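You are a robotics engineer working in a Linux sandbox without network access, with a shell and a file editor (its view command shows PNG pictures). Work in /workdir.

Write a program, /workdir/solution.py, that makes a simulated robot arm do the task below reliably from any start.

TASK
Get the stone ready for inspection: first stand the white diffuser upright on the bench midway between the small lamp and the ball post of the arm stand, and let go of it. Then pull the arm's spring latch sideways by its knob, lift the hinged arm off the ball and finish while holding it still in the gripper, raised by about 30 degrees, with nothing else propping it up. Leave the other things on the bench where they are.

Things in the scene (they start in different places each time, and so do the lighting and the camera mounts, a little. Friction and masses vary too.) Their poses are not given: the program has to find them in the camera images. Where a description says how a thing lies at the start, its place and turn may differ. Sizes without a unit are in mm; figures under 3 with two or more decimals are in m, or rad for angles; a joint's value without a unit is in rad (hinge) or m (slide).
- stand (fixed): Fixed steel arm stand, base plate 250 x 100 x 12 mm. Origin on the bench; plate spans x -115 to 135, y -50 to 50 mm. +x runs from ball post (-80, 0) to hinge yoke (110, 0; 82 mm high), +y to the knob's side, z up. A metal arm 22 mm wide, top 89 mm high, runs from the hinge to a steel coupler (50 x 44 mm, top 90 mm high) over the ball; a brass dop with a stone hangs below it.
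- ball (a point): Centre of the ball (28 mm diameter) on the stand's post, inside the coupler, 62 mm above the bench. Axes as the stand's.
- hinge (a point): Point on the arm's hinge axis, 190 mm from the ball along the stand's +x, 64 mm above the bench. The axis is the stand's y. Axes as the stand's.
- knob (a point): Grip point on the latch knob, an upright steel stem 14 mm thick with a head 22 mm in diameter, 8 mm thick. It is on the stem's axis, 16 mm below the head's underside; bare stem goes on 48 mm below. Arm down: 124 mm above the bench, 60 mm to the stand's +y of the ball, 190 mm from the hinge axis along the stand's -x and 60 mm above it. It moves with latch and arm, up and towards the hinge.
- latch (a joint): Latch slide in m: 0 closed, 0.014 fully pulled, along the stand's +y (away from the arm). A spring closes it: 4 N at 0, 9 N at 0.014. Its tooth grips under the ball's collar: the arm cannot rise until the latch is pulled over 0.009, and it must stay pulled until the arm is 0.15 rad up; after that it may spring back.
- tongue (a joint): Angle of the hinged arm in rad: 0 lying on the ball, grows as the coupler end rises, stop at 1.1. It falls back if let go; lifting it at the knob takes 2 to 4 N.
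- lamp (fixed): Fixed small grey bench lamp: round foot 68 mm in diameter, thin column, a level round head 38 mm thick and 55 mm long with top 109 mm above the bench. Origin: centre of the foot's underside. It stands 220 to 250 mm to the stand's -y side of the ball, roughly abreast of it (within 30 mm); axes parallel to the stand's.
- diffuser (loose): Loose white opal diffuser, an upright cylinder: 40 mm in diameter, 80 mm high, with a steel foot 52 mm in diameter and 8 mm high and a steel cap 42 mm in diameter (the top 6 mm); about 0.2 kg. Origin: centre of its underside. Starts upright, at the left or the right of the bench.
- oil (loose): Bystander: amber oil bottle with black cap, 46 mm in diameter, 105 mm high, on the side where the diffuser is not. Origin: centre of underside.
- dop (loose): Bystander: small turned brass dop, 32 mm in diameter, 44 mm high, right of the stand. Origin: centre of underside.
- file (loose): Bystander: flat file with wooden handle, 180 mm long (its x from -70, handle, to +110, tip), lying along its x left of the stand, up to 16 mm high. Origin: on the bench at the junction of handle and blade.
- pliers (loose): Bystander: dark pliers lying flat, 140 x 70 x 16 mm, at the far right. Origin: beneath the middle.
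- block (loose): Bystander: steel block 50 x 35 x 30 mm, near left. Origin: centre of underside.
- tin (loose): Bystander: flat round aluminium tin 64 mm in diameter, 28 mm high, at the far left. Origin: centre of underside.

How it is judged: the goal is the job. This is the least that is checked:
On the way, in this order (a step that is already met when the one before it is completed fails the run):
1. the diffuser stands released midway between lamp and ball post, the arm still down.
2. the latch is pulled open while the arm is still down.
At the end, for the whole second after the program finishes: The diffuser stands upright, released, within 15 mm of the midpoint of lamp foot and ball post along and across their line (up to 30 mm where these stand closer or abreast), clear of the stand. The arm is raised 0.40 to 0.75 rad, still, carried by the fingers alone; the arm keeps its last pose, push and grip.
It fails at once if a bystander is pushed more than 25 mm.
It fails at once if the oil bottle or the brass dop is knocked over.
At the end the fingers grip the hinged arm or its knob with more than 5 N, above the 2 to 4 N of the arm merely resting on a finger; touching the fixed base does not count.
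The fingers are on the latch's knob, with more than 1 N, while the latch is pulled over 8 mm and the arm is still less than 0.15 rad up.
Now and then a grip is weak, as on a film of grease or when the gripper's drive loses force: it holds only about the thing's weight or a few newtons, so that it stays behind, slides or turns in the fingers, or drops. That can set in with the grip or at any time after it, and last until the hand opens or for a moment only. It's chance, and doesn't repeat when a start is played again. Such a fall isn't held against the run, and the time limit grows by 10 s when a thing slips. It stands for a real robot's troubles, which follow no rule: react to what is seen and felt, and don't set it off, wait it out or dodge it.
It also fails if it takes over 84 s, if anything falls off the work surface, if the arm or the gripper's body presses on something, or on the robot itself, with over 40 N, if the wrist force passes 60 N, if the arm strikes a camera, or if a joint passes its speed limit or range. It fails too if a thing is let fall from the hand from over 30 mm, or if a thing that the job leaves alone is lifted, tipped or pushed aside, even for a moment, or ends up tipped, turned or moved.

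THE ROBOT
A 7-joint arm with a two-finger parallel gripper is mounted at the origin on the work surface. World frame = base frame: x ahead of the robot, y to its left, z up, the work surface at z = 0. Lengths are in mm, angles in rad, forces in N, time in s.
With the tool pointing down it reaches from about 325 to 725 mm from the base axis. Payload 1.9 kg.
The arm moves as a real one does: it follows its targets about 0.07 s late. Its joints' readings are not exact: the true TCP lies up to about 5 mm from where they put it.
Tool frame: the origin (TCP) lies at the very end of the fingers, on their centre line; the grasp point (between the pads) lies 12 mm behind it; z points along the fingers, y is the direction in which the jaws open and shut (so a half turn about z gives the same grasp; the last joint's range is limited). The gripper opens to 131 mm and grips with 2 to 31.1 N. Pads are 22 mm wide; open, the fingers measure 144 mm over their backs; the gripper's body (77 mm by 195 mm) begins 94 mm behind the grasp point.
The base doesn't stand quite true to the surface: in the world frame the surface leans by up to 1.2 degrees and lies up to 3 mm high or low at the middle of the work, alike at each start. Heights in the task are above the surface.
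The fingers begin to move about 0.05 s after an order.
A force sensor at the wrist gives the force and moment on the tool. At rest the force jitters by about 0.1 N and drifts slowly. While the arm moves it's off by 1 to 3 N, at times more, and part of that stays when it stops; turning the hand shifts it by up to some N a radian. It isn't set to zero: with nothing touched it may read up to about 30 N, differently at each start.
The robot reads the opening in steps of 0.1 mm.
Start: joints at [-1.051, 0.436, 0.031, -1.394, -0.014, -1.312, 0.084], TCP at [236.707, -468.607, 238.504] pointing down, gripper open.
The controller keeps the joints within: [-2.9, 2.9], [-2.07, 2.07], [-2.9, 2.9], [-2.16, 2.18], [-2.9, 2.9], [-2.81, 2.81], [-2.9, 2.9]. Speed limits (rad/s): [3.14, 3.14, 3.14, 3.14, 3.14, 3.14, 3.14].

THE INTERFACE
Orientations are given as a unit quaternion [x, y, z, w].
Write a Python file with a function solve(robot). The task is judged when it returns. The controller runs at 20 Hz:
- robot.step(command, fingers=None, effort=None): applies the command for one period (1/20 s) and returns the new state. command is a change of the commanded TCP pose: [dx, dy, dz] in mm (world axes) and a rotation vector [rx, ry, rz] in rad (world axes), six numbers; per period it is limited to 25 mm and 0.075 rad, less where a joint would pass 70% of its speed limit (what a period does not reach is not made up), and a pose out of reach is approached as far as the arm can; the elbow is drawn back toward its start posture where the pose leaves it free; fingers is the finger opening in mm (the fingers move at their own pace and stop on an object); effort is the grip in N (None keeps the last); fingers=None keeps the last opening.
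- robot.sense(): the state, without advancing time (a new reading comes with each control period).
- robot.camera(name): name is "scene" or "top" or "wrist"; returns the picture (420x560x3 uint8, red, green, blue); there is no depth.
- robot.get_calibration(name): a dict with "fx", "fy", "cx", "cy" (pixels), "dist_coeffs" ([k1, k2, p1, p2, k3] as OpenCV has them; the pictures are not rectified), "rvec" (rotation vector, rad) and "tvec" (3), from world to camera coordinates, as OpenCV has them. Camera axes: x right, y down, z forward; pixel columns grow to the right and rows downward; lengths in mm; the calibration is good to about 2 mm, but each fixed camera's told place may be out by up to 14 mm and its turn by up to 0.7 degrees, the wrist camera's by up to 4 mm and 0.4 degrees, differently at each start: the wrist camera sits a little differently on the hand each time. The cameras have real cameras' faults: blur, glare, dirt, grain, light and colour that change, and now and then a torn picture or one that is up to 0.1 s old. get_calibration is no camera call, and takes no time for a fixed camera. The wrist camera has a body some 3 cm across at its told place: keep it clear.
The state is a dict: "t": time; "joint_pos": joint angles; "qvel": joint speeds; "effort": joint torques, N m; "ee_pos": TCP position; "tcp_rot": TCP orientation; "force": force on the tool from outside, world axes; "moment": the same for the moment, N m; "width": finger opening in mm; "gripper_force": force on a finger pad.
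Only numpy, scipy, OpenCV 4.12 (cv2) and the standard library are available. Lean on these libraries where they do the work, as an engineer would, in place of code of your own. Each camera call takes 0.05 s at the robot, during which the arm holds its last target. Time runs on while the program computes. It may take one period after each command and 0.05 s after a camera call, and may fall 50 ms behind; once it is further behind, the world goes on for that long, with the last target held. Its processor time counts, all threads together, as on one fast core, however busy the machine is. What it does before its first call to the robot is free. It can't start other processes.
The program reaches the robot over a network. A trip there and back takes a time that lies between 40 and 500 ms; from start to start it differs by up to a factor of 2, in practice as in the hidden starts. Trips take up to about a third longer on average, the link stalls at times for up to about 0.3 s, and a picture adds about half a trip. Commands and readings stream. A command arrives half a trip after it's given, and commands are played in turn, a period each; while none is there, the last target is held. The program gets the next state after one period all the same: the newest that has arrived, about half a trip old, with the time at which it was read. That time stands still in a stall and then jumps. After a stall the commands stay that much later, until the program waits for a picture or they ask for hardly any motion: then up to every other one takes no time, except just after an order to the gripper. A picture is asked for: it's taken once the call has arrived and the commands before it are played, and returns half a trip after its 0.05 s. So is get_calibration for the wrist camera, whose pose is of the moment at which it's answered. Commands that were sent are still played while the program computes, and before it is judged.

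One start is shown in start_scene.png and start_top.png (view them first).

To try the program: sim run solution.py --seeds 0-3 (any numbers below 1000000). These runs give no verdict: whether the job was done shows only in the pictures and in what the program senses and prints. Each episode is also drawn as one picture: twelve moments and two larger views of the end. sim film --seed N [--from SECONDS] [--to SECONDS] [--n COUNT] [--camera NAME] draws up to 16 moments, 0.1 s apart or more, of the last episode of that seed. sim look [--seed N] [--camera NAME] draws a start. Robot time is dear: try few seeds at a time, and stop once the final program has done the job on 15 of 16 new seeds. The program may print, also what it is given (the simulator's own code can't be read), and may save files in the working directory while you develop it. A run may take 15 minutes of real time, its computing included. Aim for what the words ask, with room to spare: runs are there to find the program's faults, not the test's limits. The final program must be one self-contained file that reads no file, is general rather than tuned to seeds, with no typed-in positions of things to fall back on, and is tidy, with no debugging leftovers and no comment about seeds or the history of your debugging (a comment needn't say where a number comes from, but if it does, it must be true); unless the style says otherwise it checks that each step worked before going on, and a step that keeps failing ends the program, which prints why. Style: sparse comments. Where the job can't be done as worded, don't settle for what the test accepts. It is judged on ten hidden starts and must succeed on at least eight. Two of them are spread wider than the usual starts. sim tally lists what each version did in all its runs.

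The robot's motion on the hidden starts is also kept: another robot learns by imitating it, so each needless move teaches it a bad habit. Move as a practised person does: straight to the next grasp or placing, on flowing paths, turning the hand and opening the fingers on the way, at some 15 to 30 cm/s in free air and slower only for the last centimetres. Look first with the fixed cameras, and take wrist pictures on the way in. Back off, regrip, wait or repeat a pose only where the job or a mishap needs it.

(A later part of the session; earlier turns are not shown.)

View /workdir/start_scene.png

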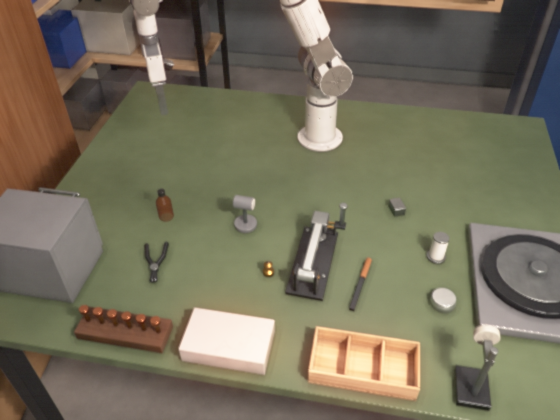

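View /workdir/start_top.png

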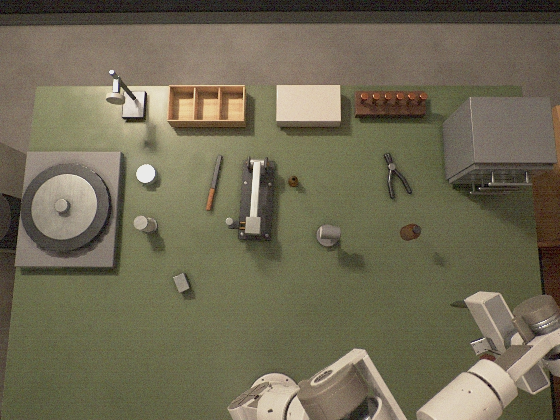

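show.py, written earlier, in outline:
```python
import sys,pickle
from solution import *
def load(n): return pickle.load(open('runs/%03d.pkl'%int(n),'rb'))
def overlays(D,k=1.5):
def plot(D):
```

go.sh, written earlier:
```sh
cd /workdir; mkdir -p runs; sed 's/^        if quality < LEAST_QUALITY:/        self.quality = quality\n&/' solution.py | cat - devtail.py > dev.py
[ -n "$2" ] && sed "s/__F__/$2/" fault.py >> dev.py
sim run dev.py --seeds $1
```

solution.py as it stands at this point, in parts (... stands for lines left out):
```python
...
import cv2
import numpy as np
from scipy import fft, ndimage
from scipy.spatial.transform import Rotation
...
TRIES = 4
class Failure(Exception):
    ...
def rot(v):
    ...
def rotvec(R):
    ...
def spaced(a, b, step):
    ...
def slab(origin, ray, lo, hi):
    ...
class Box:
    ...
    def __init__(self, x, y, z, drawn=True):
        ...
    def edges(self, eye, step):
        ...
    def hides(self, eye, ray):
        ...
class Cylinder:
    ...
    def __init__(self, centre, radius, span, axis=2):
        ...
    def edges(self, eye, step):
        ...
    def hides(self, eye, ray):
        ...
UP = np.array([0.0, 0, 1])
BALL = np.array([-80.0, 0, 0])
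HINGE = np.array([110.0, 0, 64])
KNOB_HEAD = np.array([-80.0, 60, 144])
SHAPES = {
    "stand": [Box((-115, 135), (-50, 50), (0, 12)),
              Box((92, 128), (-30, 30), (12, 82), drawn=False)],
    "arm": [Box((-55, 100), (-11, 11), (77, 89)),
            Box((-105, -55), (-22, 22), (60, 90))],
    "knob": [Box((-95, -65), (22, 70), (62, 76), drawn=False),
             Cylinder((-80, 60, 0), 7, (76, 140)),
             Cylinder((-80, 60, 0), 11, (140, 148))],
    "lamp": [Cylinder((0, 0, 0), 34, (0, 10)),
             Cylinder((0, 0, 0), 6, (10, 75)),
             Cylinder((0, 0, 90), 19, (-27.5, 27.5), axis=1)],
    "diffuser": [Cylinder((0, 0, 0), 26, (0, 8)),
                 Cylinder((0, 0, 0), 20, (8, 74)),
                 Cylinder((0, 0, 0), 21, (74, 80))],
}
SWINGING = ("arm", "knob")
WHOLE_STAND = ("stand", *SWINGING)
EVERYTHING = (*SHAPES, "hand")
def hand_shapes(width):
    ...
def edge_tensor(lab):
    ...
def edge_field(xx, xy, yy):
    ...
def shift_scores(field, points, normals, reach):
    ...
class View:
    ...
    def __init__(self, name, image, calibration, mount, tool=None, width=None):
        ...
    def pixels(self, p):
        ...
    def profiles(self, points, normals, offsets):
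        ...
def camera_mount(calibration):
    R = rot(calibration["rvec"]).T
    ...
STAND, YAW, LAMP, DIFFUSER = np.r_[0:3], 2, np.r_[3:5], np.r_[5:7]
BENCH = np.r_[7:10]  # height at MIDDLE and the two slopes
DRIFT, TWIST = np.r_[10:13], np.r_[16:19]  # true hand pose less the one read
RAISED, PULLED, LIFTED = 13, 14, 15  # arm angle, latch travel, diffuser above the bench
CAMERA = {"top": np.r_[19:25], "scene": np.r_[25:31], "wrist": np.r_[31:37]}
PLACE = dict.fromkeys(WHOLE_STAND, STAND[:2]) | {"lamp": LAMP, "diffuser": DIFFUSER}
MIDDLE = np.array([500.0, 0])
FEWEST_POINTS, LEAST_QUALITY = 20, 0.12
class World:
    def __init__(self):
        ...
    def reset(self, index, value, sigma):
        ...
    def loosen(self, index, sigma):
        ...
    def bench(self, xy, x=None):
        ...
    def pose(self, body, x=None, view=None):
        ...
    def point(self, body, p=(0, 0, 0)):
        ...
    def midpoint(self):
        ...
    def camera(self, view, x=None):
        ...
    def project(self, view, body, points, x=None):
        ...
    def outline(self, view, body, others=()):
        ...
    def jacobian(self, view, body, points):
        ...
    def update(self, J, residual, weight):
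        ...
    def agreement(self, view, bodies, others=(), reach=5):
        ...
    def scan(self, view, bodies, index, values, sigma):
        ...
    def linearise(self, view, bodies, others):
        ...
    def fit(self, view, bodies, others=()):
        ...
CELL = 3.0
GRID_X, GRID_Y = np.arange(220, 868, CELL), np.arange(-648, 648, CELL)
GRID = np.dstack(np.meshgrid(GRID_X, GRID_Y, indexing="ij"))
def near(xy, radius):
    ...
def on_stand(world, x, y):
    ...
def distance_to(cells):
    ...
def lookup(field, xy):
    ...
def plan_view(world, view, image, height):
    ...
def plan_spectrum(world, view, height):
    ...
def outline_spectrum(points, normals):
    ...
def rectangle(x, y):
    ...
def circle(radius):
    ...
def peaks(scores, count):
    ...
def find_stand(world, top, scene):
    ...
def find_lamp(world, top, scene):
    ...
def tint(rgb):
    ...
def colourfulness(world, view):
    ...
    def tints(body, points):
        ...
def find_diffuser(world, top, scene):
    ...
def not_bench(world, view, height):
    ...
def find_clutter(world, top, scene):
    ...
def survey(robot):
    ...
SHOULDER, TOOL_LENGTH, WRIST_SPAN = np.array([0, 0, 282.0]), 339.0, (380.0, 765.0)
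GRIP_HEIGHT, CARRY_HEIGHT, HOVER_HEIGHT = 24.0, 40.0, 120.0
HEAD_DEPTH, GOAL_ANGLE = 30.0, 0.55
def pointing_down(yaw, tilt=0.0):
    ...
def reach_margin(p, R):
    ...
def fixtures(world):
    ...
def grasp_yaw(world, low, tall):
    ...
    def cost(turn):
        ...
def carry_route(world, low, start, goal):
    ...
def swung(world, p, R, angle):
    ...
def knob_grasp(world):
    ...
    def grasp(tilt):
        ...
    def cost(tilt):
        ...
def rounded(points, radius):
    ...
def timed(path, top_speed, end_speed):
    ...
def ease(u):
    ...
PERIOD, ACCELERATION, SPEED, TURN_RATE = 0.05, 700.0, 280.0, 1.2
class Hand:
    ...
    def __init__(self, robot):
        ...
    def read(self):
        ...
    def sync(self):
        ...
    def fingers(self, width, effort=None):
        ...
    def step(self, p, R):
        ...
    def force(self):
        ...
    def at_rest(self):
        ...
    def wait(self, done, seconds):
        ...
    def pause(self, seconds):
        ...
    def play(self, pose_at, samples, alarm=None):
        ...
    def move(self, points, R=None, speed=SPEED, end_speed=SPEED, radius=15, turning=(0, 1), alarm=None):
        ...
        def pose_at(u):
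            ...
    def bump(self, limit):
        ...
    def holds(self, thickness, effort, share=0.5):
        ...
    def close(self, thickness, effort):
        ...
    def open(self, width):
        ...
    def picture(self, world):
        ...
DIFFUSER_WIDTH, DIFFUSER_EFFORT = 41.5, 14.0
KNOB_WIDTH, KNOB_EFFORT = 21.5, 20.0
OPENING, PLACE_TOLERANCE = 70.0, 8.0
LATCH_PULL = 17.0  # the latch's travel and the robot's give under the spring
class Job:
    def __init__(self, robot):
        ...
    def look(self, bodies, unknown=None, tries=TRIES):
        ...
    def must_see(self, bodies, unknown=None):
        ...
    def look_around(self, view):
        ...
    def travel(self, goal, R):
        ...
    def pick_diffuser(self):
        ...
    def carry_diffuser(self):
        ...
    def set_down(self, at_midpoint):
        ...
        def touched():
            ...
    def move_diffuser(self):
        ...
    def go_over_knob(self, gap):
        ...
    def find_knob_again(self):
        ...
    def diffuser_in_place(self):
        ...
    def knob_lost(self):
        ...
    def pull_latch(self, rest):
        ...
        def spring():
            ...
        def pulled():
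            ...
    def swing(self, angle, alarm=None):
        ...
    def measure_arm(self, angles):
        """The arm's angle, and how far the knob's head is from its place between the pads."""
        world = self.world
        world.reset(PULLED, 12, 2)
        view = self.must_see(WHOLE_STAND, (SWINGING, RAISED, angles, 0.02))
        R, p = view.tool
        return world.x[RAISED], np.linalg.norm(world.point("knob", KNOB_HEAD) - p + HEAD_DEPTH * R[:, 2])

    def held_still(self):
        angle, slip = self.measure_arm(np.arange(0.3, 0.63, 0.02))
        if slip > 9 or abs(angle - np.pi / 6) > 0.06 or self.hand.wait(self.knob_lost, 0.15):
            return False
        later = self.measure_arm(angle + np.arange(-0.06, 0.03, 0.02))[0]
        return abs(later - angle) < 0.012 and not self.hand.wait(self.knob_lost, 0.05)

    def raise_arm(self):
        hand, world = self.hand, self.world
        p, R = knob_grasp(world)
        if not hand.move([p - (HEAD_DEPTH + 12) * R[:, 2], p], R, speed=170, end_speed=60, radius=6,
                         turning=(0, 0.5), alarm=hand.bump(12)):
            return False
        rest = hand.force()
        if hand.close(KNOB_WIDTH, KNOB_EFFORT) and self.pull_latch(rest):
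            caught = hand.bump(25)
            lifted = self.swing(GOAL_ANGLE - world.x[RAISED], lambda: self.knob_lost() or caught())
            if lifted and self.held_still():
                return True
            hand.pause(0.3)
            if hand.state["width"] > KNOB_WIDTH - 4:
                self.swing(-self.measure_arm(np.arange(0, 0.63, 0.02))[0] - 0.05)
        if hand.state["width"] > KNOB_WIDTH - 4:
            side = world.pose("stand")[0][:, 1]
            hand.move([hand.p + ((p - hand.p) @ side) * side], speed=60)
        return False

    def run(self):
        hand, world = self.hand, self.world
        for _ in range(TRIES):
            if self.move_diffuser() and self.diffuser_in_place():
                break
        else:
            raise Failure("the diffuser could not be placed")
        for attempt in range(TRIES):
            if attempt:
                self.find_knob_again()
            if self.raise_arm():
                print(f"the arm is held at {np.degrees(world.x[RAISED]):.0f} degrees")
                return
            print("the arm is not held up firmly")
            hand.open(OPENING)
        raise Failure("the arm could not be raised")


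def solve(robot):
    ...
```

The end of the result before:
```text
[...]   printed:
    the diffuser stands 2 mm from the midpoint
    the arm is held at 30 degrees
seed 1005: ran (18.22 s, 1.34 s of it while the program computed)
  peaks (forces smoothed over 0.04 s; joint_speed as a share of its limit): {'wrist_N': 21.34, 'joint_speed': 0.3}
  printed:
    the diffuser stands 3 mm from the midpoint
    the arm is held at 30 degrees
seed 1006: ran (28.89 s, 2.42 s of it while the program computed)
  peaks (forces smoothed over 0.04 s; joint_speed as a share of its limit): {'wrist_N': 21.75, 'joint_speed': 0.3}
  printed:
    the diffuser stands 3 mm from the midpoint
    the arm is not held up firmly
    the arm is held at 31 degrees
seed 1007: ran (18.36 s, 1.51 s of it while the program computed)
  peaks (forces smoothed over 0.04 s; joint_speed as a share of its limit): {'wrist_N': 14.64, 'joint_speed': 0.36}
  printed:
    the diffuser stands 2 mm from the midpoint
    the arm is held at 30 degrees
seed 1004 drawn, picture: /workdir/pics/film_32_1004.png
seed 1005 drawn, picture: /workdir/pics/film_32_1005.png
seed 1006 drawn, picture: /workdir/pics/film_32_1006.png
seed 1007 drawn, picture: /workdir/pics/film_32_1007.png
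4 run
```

```bash
cd /workdir; sim film --seed 1006 --from 15.5 --to 23 --n 16 --camera wrist; cat > ends.py <<'E'
import cv2,sys,glob,numpy as np
T=[]
for s in sys.argv[1:]:
    im=cv2.imread(sorted(glob.glob(f'pics/film_*_{s}.png'))[0])
    a=cv2.resize(im[40:190,30:300],(540,300));b=cv2.resize(im[490:640,930:1200],(540,300));c=cv2.resize(im[675:,:600],(400,300));d=cv2.resize(im[780:1020,700:1080],(475,300))
    r=np.hstack([a,b,c,d]); cv2.putText(r,s,(5,25),0,.8,(0,255,255),2); T.append(r)
cv2.imwrite('m.png',np.vstack(T))
E
python3 ends.py 1000 1001 1002 1003 1004 1005 1006 1007; ls -t pics | head -1
```

View /workdir/m.png

```text
picture: /workdir/pics/part_0_1006.png
part_0_1006.png
```

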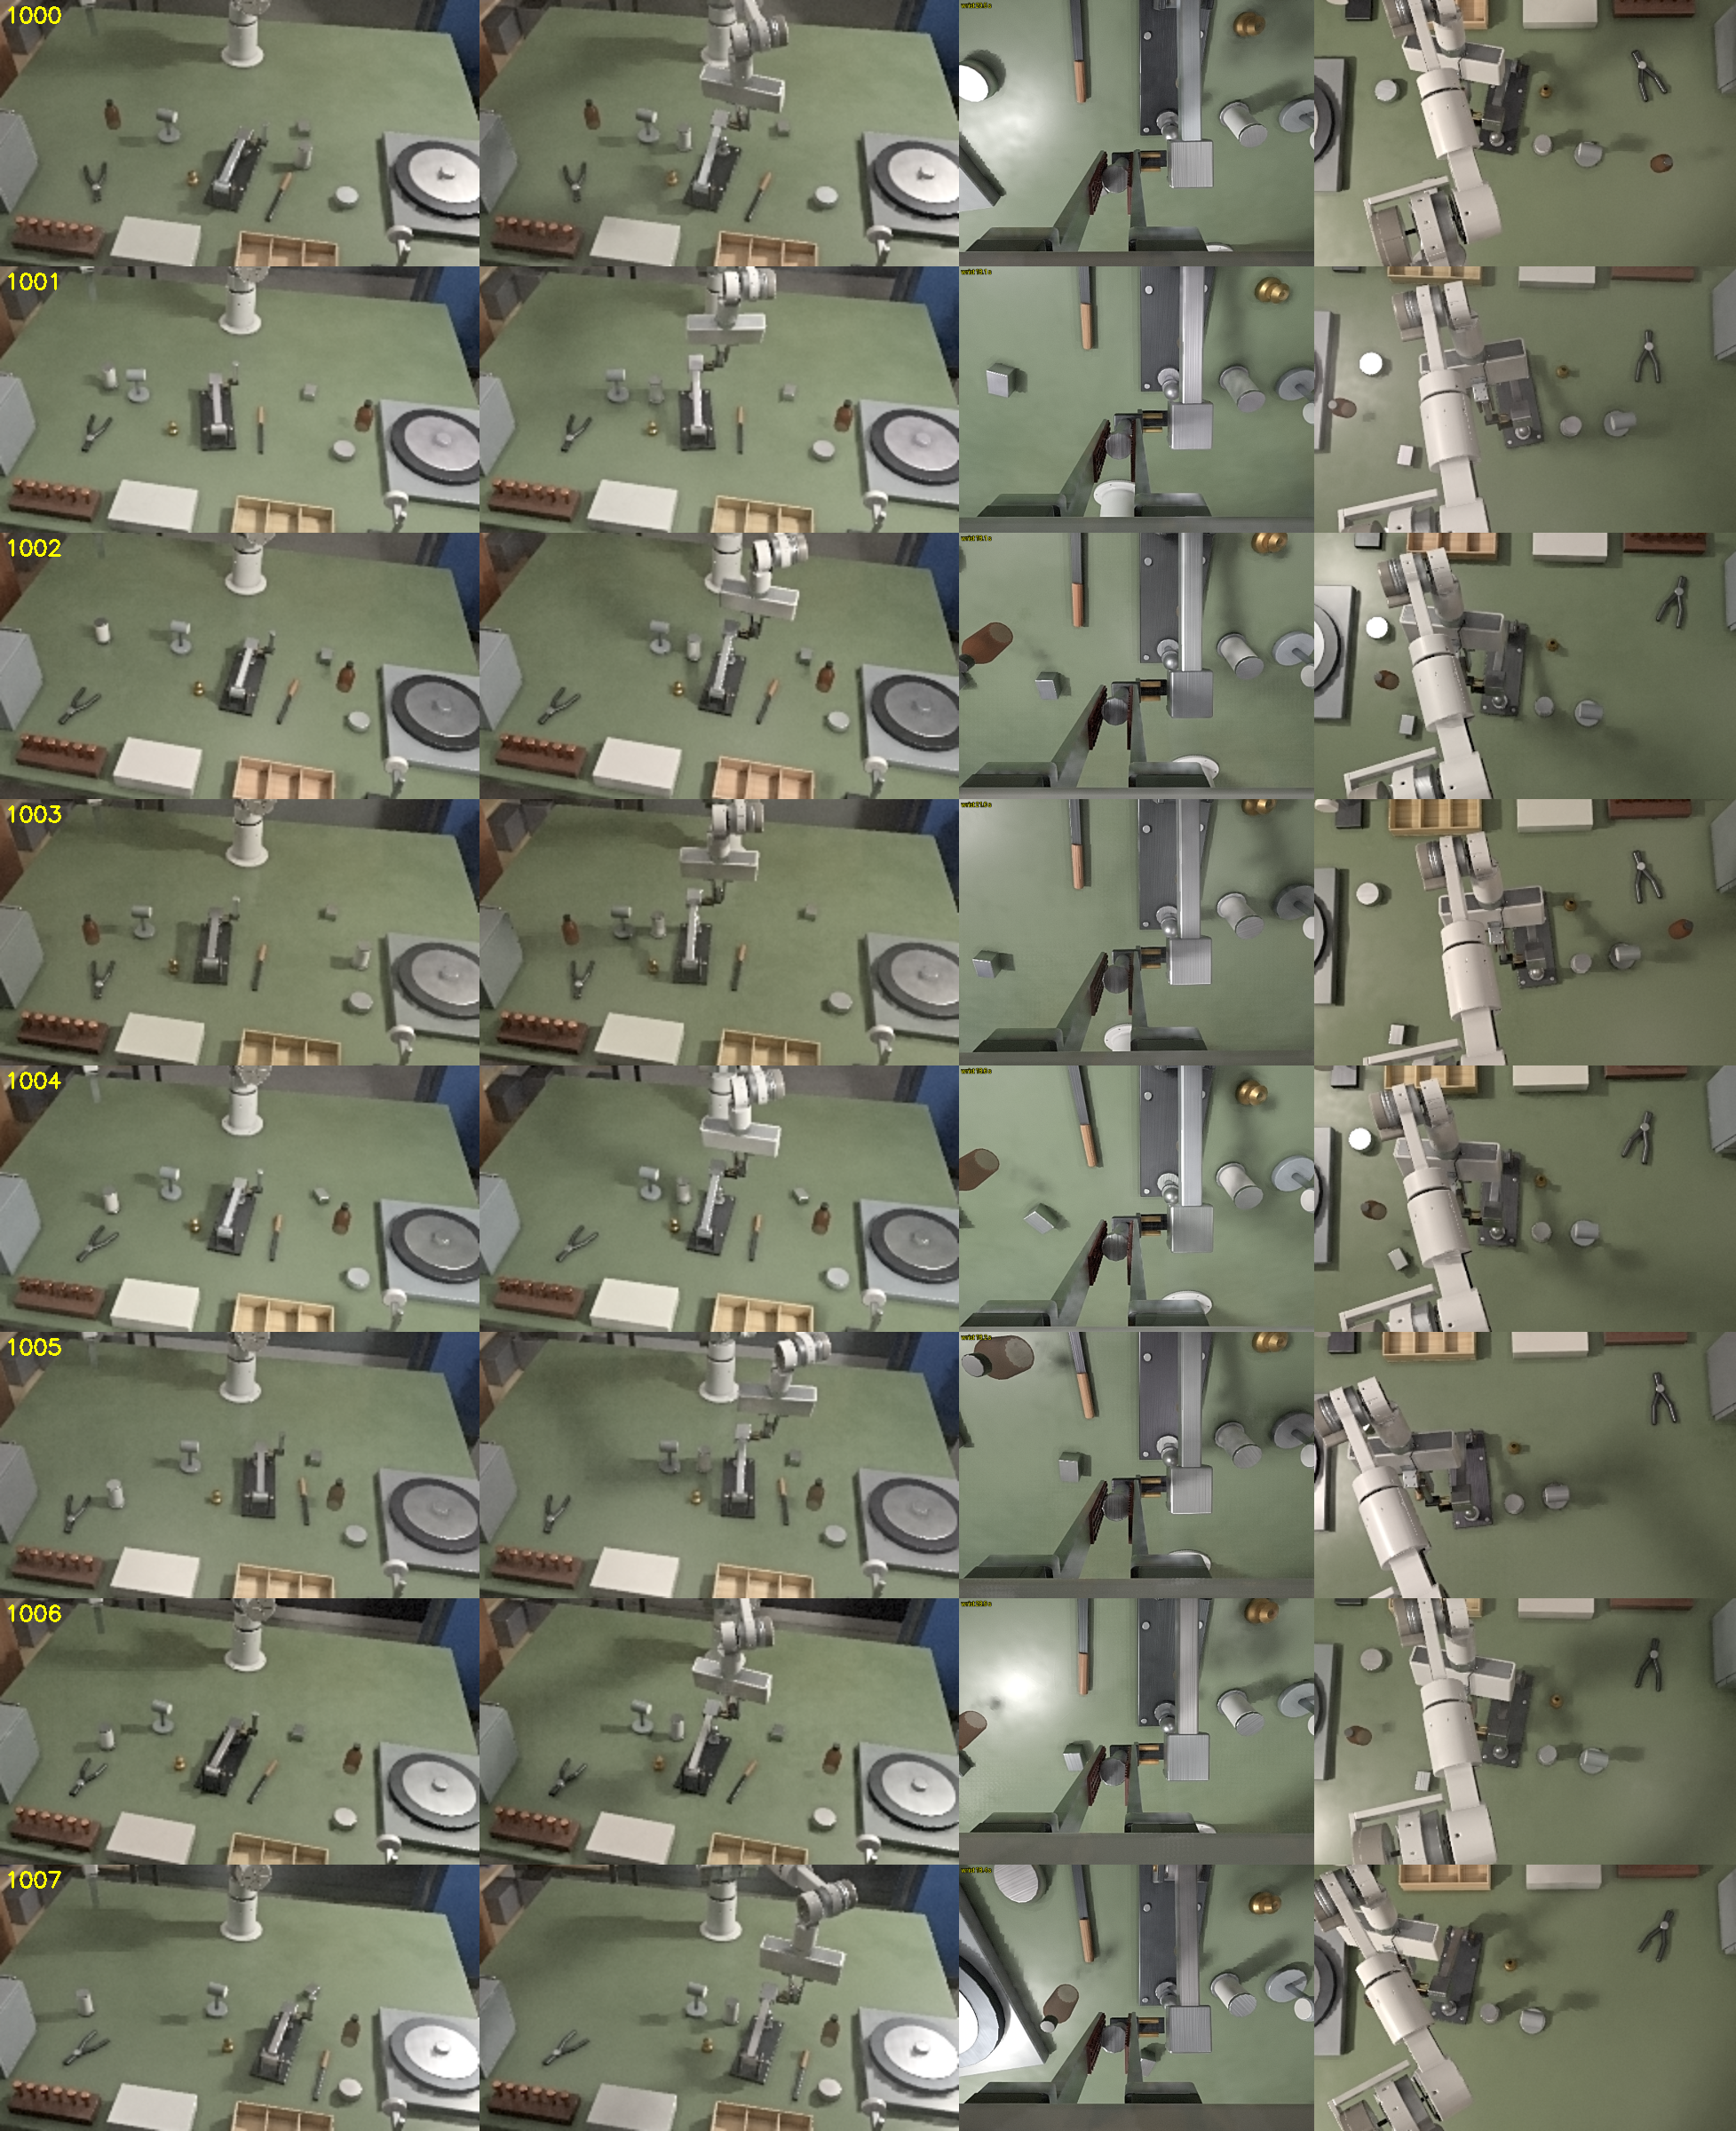

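View /workdir/pics/part_0_1006.png

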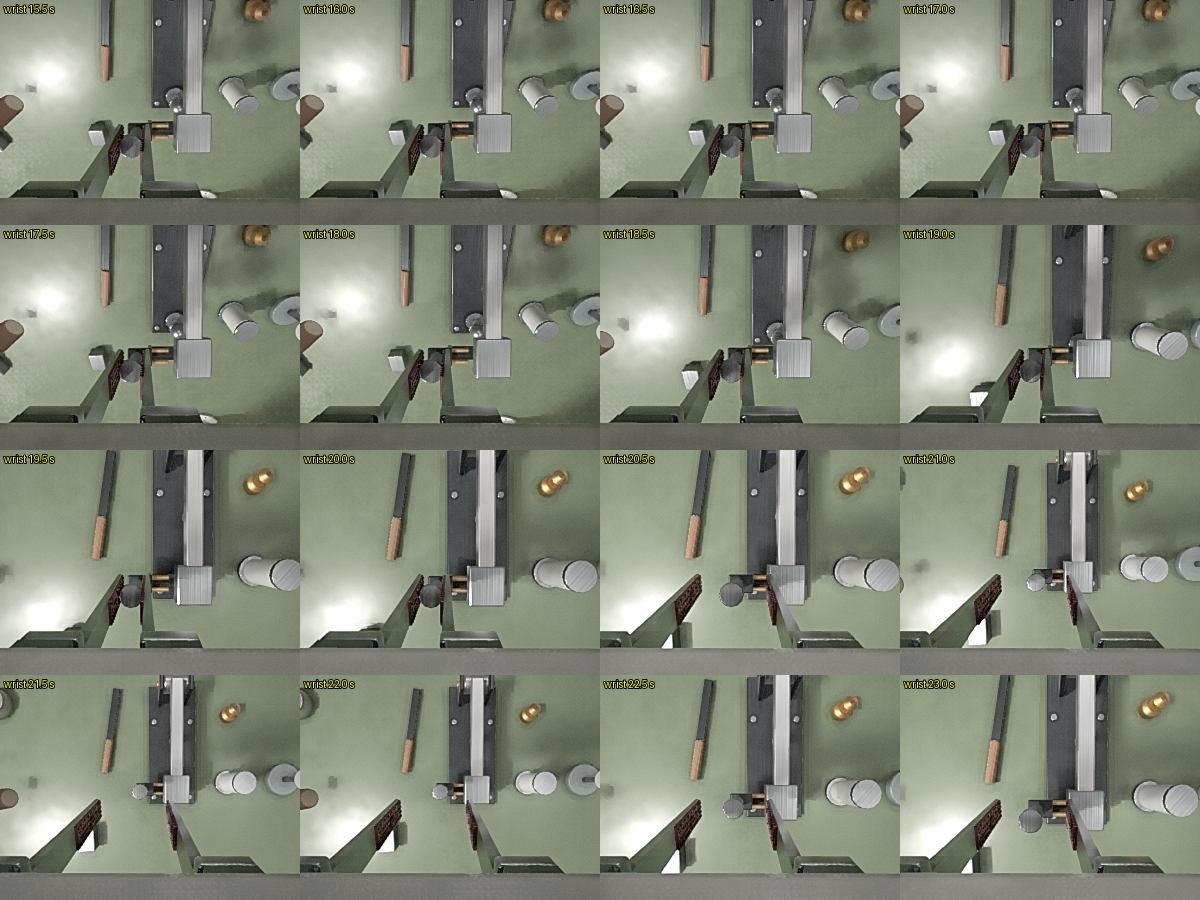

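```bash
cd /workdir; sh go.sh 1006; python3 - <<'E'
from show import *
import os
for n in range(1,len(os.listdir('runs'))):
    o=[]
    for f in load(n)['fits']:
        if f[5][13]>.3:
            w=World(); w.x=f[5]; R,p=f[7]; o.append((round(f[5][13],3).item(),round(f[5][14],1).item(),round(float(f[4]),2),((w.point('knob',KNOB_HEAD)-p+HEAD_DEPTH*R[:,2])@R).round(1).tolist()))
    print(n,o)
E
```

```text
seed 1006: ran (17.14 s, 0.85 s of it while the program computed)
  peaks (forces smoothed over 0.04 s; joint_speed as a share of its limit): {'wrist_N': 16.07, 'joint_speed': 0.3}
  printed:
    the diffuser stands 3 mm from the midpoint
    the arm is held at 30 degrees
    run 15 t 15.7 w 20.7 gf 20.0 ang 0.522 pull 12.5 off [ 2.7 -1.4 -0. ] stand [539.83, 34.12, -0.16]
    1s:0.66 1s:0.50 1l:0.54 1l:0.46 1d:0.37 1d:0.46 2h:0.58 2d:0.45 2l:0.47 3d:0.33 3l:0.33 3s:0.29 4h:0.50 4s:0.39 4l:0.41 4d:0.47 5s:0.31 6s:0.31
seed 1006 drawn, picture: /workdir/pics/film_33_1006.png
1 run
1 [(0.517, 12.5, 0.41, [-3.1, 0.3, 3.1]), (0.516, 12.9, 0.4, [-3.5, 0.2, 3.6])]
2 [(0.518, 11.3, 0.39, [-2.1, 0.4, 3.3]), (0.52, 11.6, 0.41, [-2.3, 0.3, 3.5])]
3 [(0.524, 12.1, 0.41, [-2.1, 0.9, 2.3]), (0.525, 12.7, 0.43, [-2.5, 0.8, 2.5])]
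4 [(0.525, 12.5, 0.38, [-2.3, 0.5, 2.1]), (0.528, 12.7, 0.4, [-2.6, 0.5, 2.3])]
5 [(0.522, 11.4, 0.38, [-2.3, 0.9, 1.2]), (0.529, 11.6, 0.39, [-2.0, 0.8, 0.4])]
6 [(0.54, 11.5, 0.43, [0.2, 0.5, -1.9]), (0.538, 12.1, 0.45, [-0.5, 0.3, -1.1])]
7 [(0.528, 11.4, 0.37, [-1.0, 0.4, 1.3]), (0.531, 11.7, 0.39, [-1.2, 0.5, 1.4])]
8 [(0.51, 11.4, 0.32, [-2.8, 0.7, 4.5]), (0.514, 11.6, 0.32, [-2.5, 0.7, 4.0])]
9 [(0.533, 11.4, 0.25, [0.3, 0.6, -0.2]), (0.529, 11.9, 0.27, [-0.6, 0.5, 1.0])]
10 [(0.547, 12.3, 0.37, [-0.2, 0.5, -1.4]), (0.549, 12.5, 0.43, [-0.3, 0.5, -1.4])]
11 [(0.502, 10.8, 0.33, [-2.6, 0.5, 1.2])]
12 [(0.533, 11.5, 0.38, [-1.1, 0.6, 0.0]), (0.532, 11.8, 0.38, [-1.6, 0.5, 0.5])]
13 [(0.506, 10.5, 0.33, [-2.1, 0.5, 0.5]), (0.501, 8.9, 0.28, [-5.8, 8.6, 3.4]), (0.539, 11.8, 0.32, [-2.1, -0.1, -1.2]), (0.542, 11.6, 0.33, [-2.3, 0.3, -1.0])]
14 [(0.547, 12.2, 0.51, [-0.1, 0.3, -2.3]), (0.549, 12.4, 0.54, [-0.4, 0.3, -2.1])]
15 [(0.523, 12.2, 0.31, [-2.0, 0.5, 1.5]), (0.522, 12.5, 0.31, [-2.5, 0.4, 2.0])]
```

```bash
cd /workdir; python3 - <<'E'
s=open('solution.py').read()
a=s.index("    def held_still(");b=s.index("    def raise_arm")
s=s[:a]+'''    def held_still(self):
        """Two pictures in a row must show the arm at the same, right angle with the knob well in the hand."""
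        before, guesses = np.inf, np.arange(0.3, 0.63, 0.02)
        for _ in range(TRIES):
            angle, slip = self.measure_arm(guesses)
            if self.hand.wait(self.knob_lost, 0.1):
                return False
            right = slip < 9 and abs(angle - np.pi / 6) < 0.06
            if right and abs(angle - before) < 0.01:
                return True
            before = angle if right else np.inf
            guesses = angle + np.arange(-0.06, 0.07, 0.02)
        print(f"the arm is not steady: {np.degrees(angle):.0f} degrees, knob {slip:.0f} mm out of place")
        return False

'''+s[b:]
s=s.replace('''            print("the arm is not held up firmly")
''','''            print(f"the arm was not held up (grip {hand.state['gripper_force']:.0f} N, {hand.state['width']:.0f} mm)")
''')
open('solution.py','w').write(s)
E
awk 'length>120' solution.py; for r in 2000-2003 2004-2007; do sim run solution.py --seeds $r | grep -v -e drawn -e printed | sed 's/(forces.*limit)//'; done
```

```text
seed 2000: ran (20.24 s, 1.13 s of it while the program computed)
  peaks : {'wrist_N': 11.22, 'joint_speed': 0.3}
    the diffuser stands 4 mm from the midpoint
    the arm is held at 30 degrees
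seed 2001: ran (18.37 s, 1.13 s of it while the program computed)
  peaks : {'wrist_N': 14.27, 'joint_speed': 0.31}
    the diffuser stands 2 mm from the midpoint
    the arm is held at 30 degrees
seed 2002: ran (20.61 s, 1.22 s of it while the program computed)
  peaks : {'wrist_N': 16.27, 'joint_speed': 0.48}
    the diffuser stands 4 mm from the midpoint
    the arm is held at 31 degrees
seed 2003: ran (19.5 s, 1.18 s of it while the program computed)
  peaks : {'wrist_N': 12.57, 'joint_speed': 0.32}
    the diffuser stands 4 mm from the midpoint
    the arm is held at 31 degrees
4 run
seed 2004: ran (20.1 s, 1.43 s of it while the program computed)
  peaks : {'wrist_N': 11.17, 'joint_speed': 0.3}
    the diffuser stands 3 mm from the midpoint
    the arm is held at 30 degrees
seed 2005: ran (19.23 s, 1.27 s of it while the program computed)
  peaks : {'wrist_N': 13.42, 'joint_speed': 0.33}
    the diffuser stands 4 mm from the midpoint
    the arm is held at 30 degrees
seed 2006: ran (18.12 s, 1.44 s of it while the program computed)
  peaks : {'wrist_N': 16.23, 'joint_speed': 0.3}
    the diffuser stands 2 mm from the midpoint
    the arm is held at 30 degrees
seed 2007: ran (20.24 s, 1.38 s of it while the program computed)
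  peaks : {'wrist_N': 13.02, 'joint_speed': 0.32}
    the diffuser stands 4 mm from the midpoint
    the arm is held at 31 degrees
4 run
```

```bash
cd /workdir; python3 ends.py $(seq 2000 2007); cp m.png z.png; for r in 2008-2011 2012-2015; do sim run solution.py --seeds $r | grep -v -e drawn -e printed | sed 's/(forces.*limit)//'; done; python3 ends.py $(seq 2008 2015)
```

View /workdir/z.png

View /workdir/m.png

```text
seed 2008: ran (18.59 s, 1.28 s of it while the program computed)
  peaks : {'wrist_N': 14.52, 'joint_speed': 0.35}
    the diffuser stands 1 mm from the midpoint
    the arm is held at 31 degrees
seed 2009: ran (20.61 s, 1.3 s of it while the program computed)
  peaks : {'wrist_N': 16.12, 'joint_speed': 0.29}
    the diffuser stands 4 mm from the midpoint
    the arm is held at 30 degrees
seed 2010: ran (21.1 s, 1.45 s of it while the program computed)
  peaks : {'wrist_N': 14.81, 'joint_speed': 0.4}
    the diffuser stands 4 mm from the midpoint
    the arm is held at 31 degrees
seed 2011: ran (16.99 s, 1.44 s of it while the program computed)
  peaks : {'wrist_N': 12.55, 'joint_speed': 0.32}
    the diffuser stands 3 mm from the midpoint
    the arm is held at 30 degrees
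4 run
seed 2012: ran (19.84 s, 1.01 s of it while the program computed)
  peaks : {'wrist_N': 19.91, 'joint_speed': 0.3}
    the diffuser stands 3 mm from the midpoint
    the arm is held at 30 degrees
seed 2013: ran (18.64 s, 1.15 s of it while the program computed)
  peaks : {'wrist_N': 9.7, 'joint_speed': 0.31}
    the diffuser stands 3 mm from the midpoint
    the arm is held at 30 degrees
seed 2014: ran (20.15 s, 1.07 s of it while the program computed)
  peaks : {'wrist_N': 12.42, 'joint_speed': 0.33}
    the diffuser stands 3 mm from the midpoint
    the arm is held at 31 degrees
seed 2015: ran (17.72 s, 1.24 s of it while the program computed)
  peaks : {'wrist_N': 9.59, 'joint_speed': 0.31}
    the diffuser stands 6 mm from the midpoint
    the arm is held at 29 degrees
4 run
```

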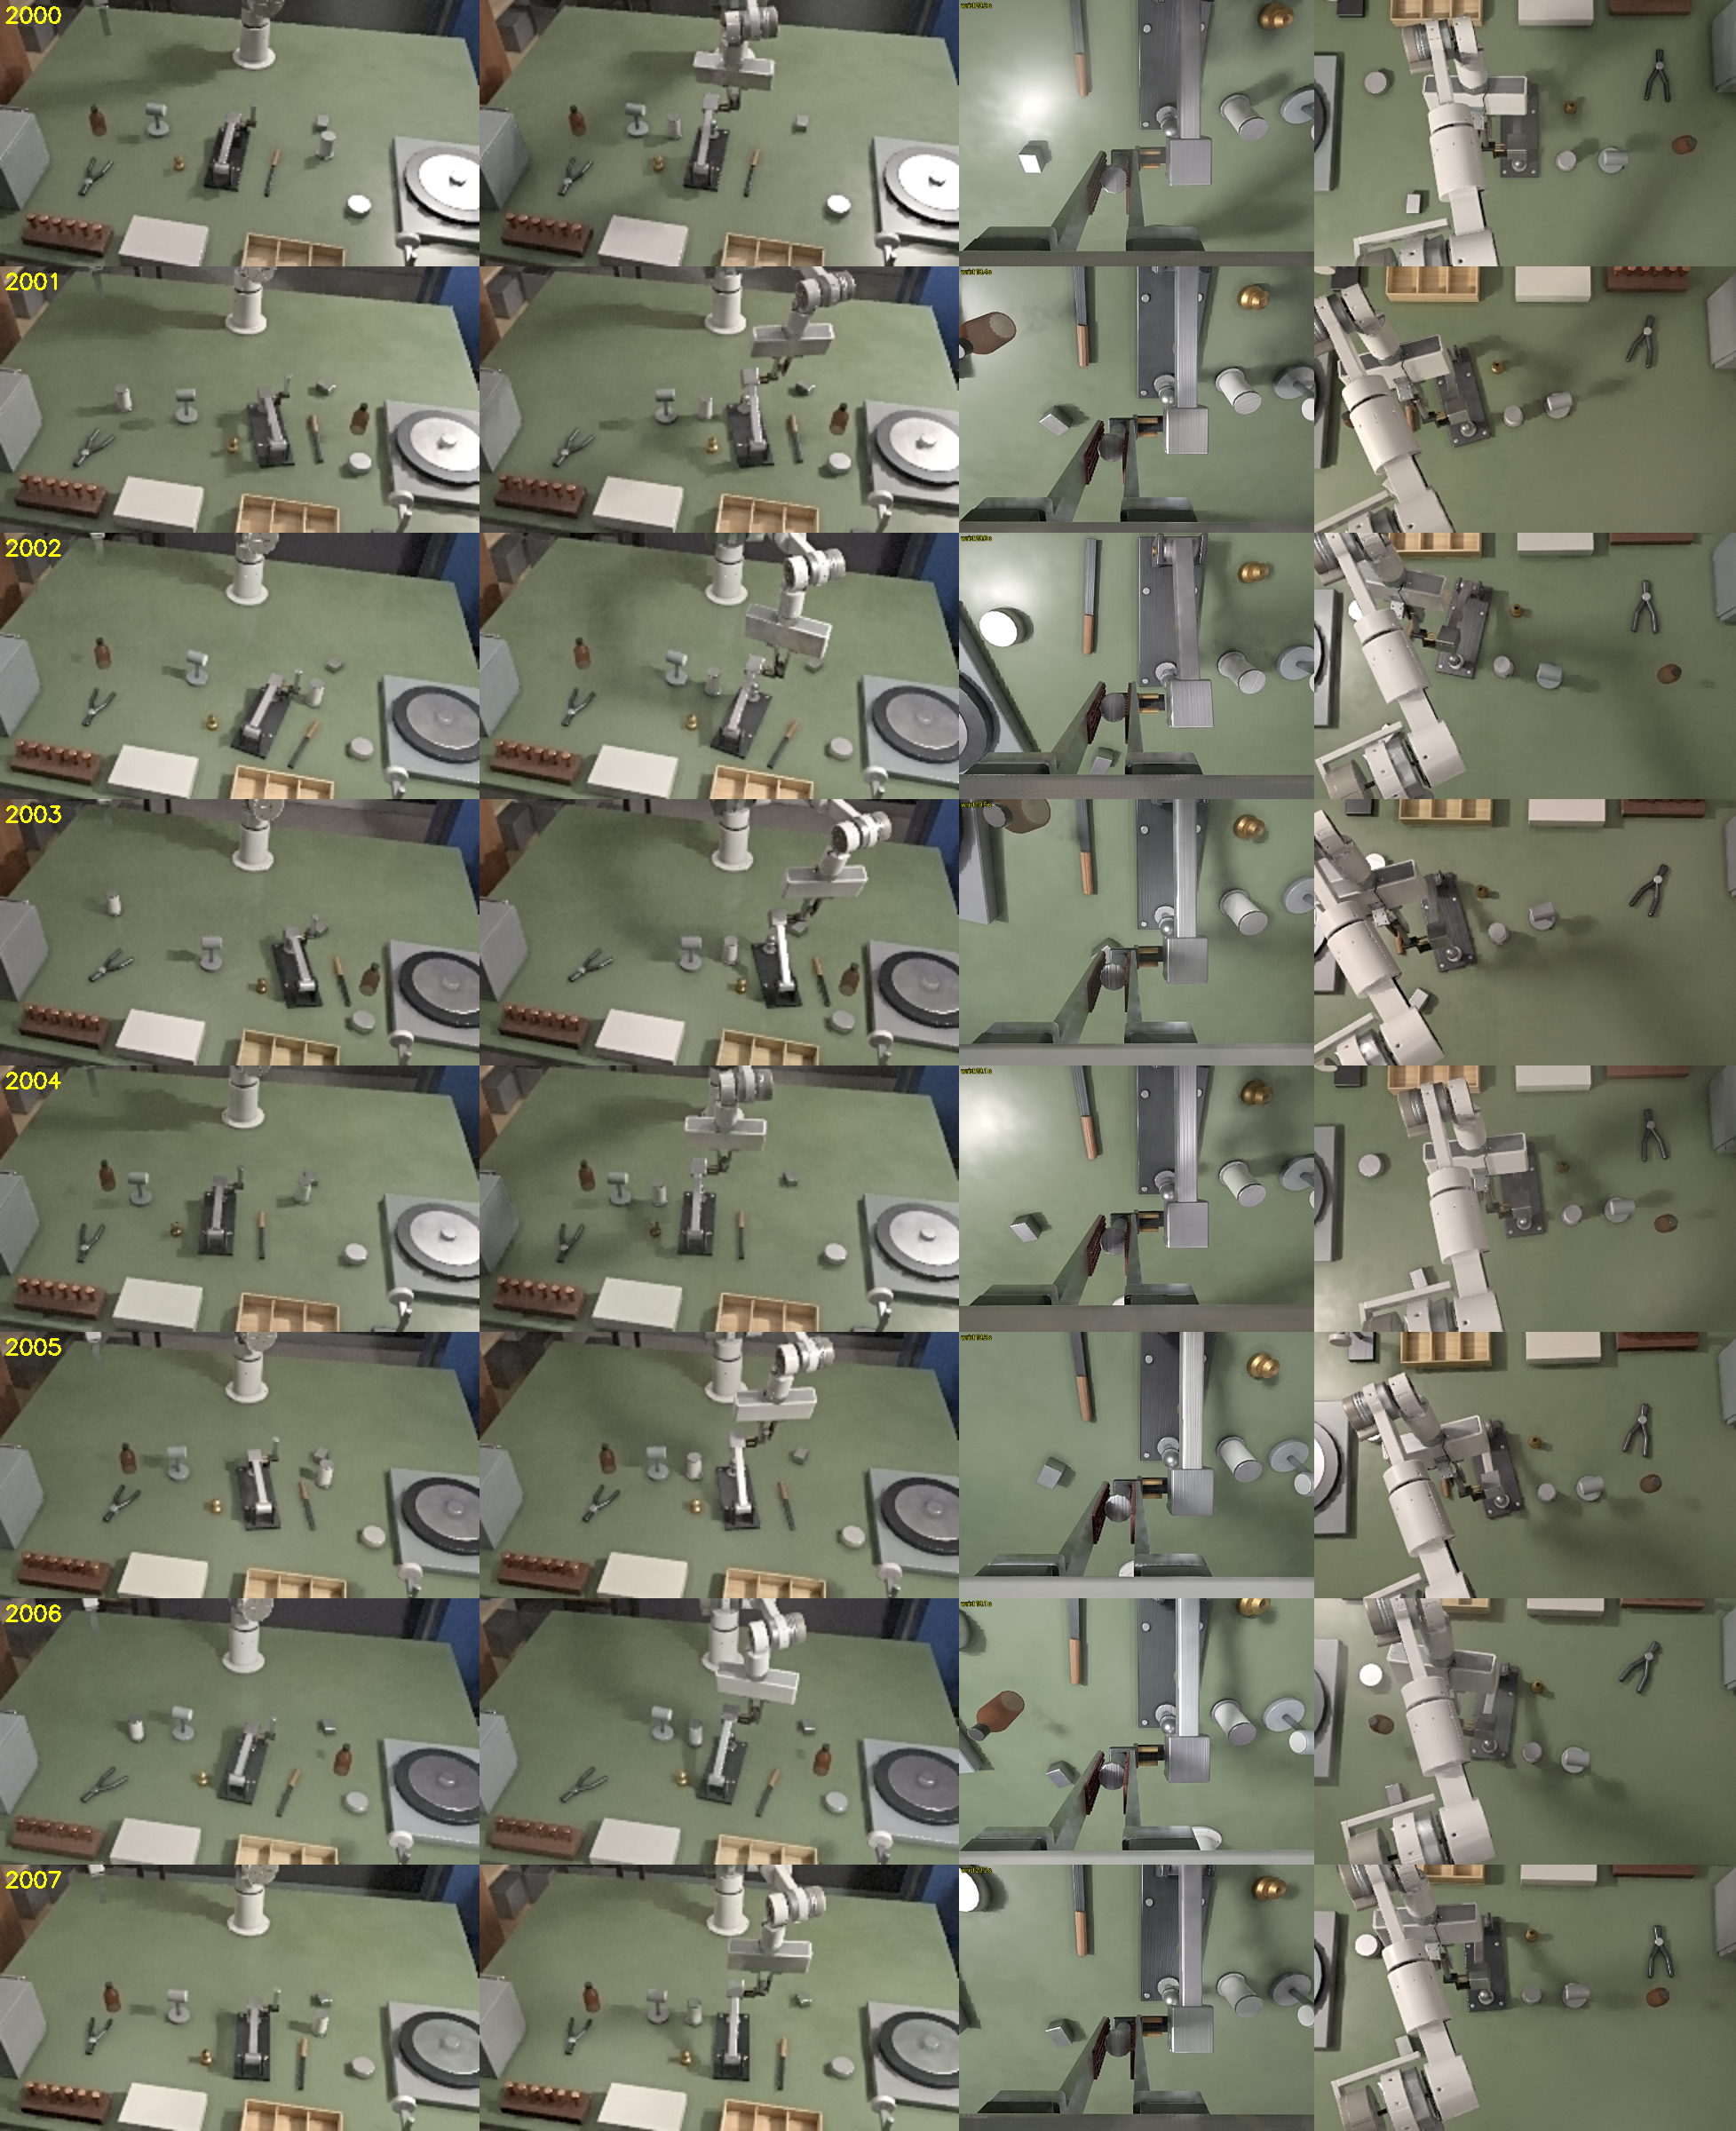

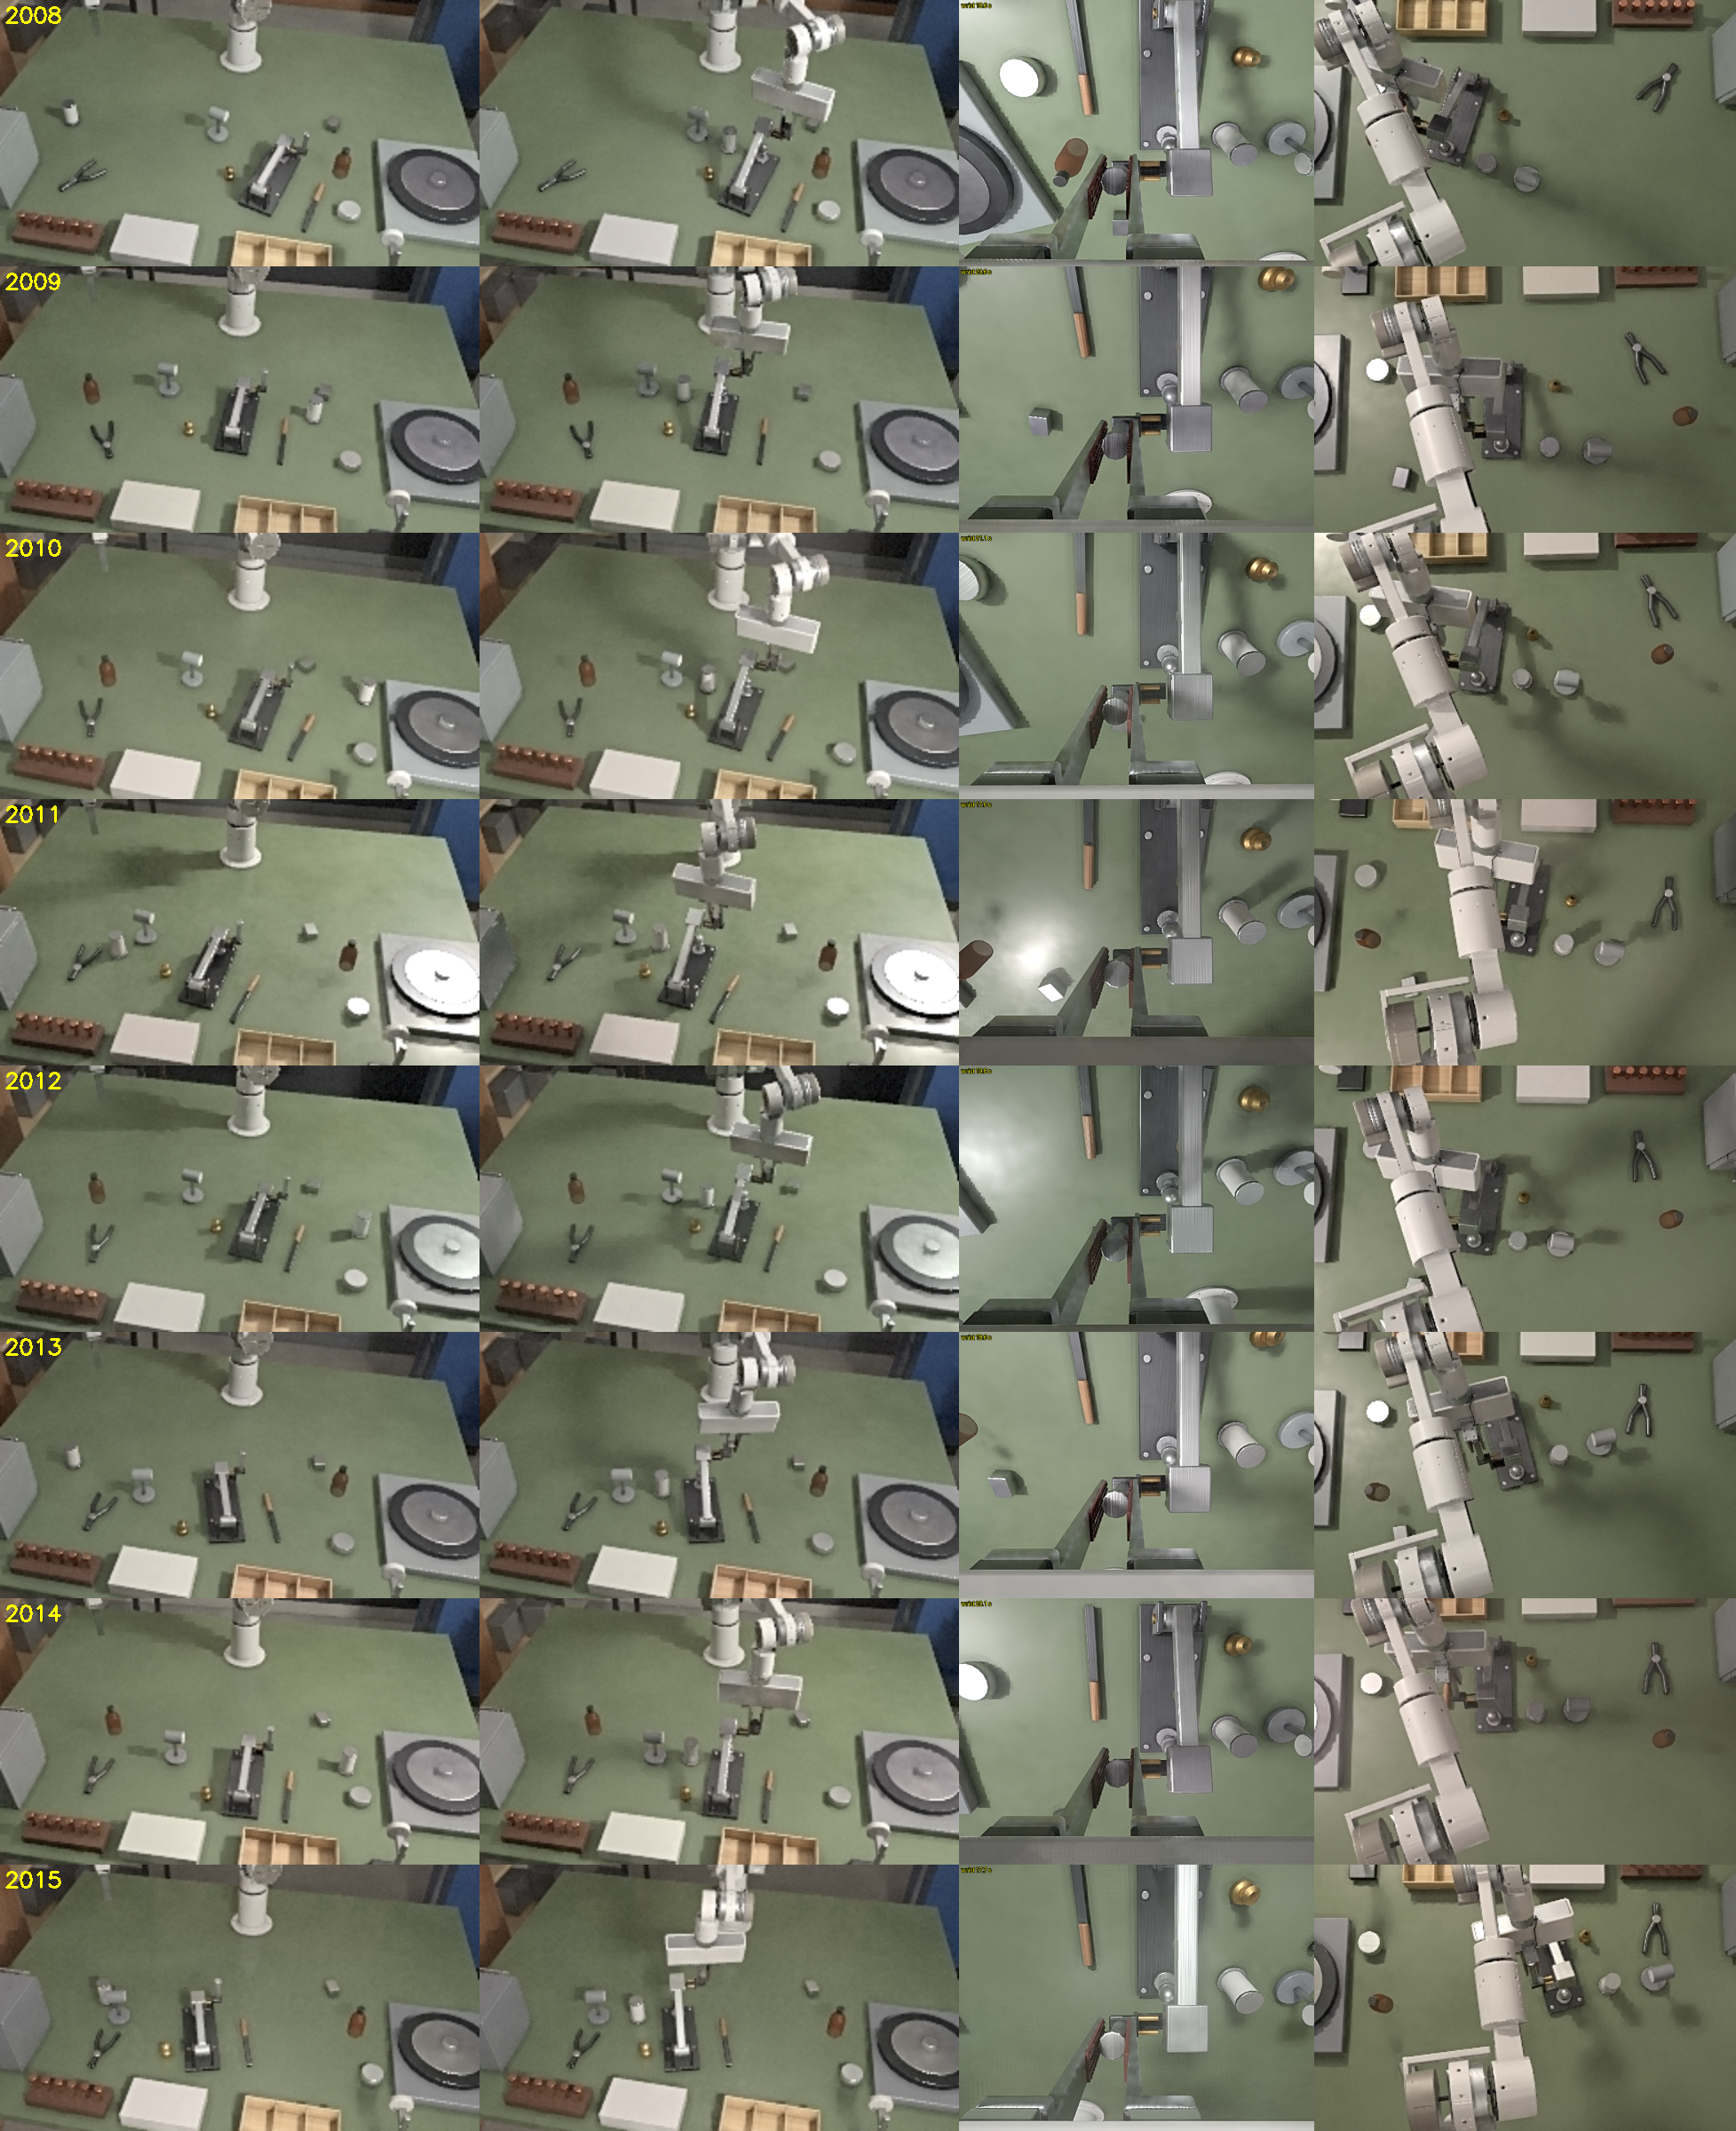

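```bash
cd /workdir; sim tally | tail -25; grep -n -i -e 'open(' -e seed -e pickle -e ranked solution.py; wc -l solution.py
```

```text
versions 1-1: 1 runs
version 2, snap.py: 8 runs, on seeds 11-13,15,20,22,27-28; peak wrist force 0 N, highest fall 0 mm, largest shift of a thing to be left alone 0 mm
version 3, dev.py: 1 runs, on seeds 0; peak wrist force 12 N, highest fall 0 mm, largest shift of a thing to be left alone 0 mm
version 4, dev.py: 3 runs, on seeds 12-13,20; peak wrist force 24 N, highest fall 0 mm, largest shift of a thing to be left alone 0 mm
version 5, dev.py: 6 runs, on seeds 33,44-45,62,66-67; peak wrist force 20 N, highest fall 0 mm, largest shift of a thing to be left alone 0 mm
version 6, dev.py: 1 runs, on seeds 10; peak wrist force 19 N, highest fall 0 mm, largest shift of a thing to be left alone 0 mm
version 7, dev.py: 1 runs, on seeds 22; peak wrist force 25 N, highest fall 30 mm, largest shift of a thing to be left alone 0 mm
version 8, dev.py: 1 runs, on seeds 17; peak wrist force 17 N, highest fall 18 mm, largest shift of a thing to be left alone 0 mm
version 9, dev.py: 1 runs, on seeds 22; peak wrist force 15 N, highest fall 0 mm, largest shift of a thing to be left alone 0 mm
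version 10, dev.py: 1 runs, on seeds 24; peak wrist force 18 N, highest fall 16 mm, largest shift of a thing to be left alone 0 mm
version 11, solution.py: 8 runs, on seeds 1000-1007; peak wrist force 22 N, highest fall 0 mm, largest shift of a thing to be left alone 0 mm
version 12, dev.py: 1 runs, on seeds 1006; peak wrist force 16 N, highest fall 0 mm, largest shift of a thing to be left alone 0 mm
version 13, solution.py as it stands: 16 runs, on seeds 2000-2015; peak wrist force 20 N, highest fall 0 mm, largest shift of a thing to be left alone 0 mm
457:    ranked = []
461:        ranked.append((score, *xy))
462:    world.reset(DIFFUSER, max(ranked)[1:], 10)
463:    return max(ranked)[0] > 0.55 and any([world.fit(v, ("diffuser",), ("lamp",)) for v in (scene, top)])
702:    def open(self, width):
831:            hand.open(OPENING)
843:        hand.open(OPENING)
957:            hand.open(OPENING)
965 solution.py
```

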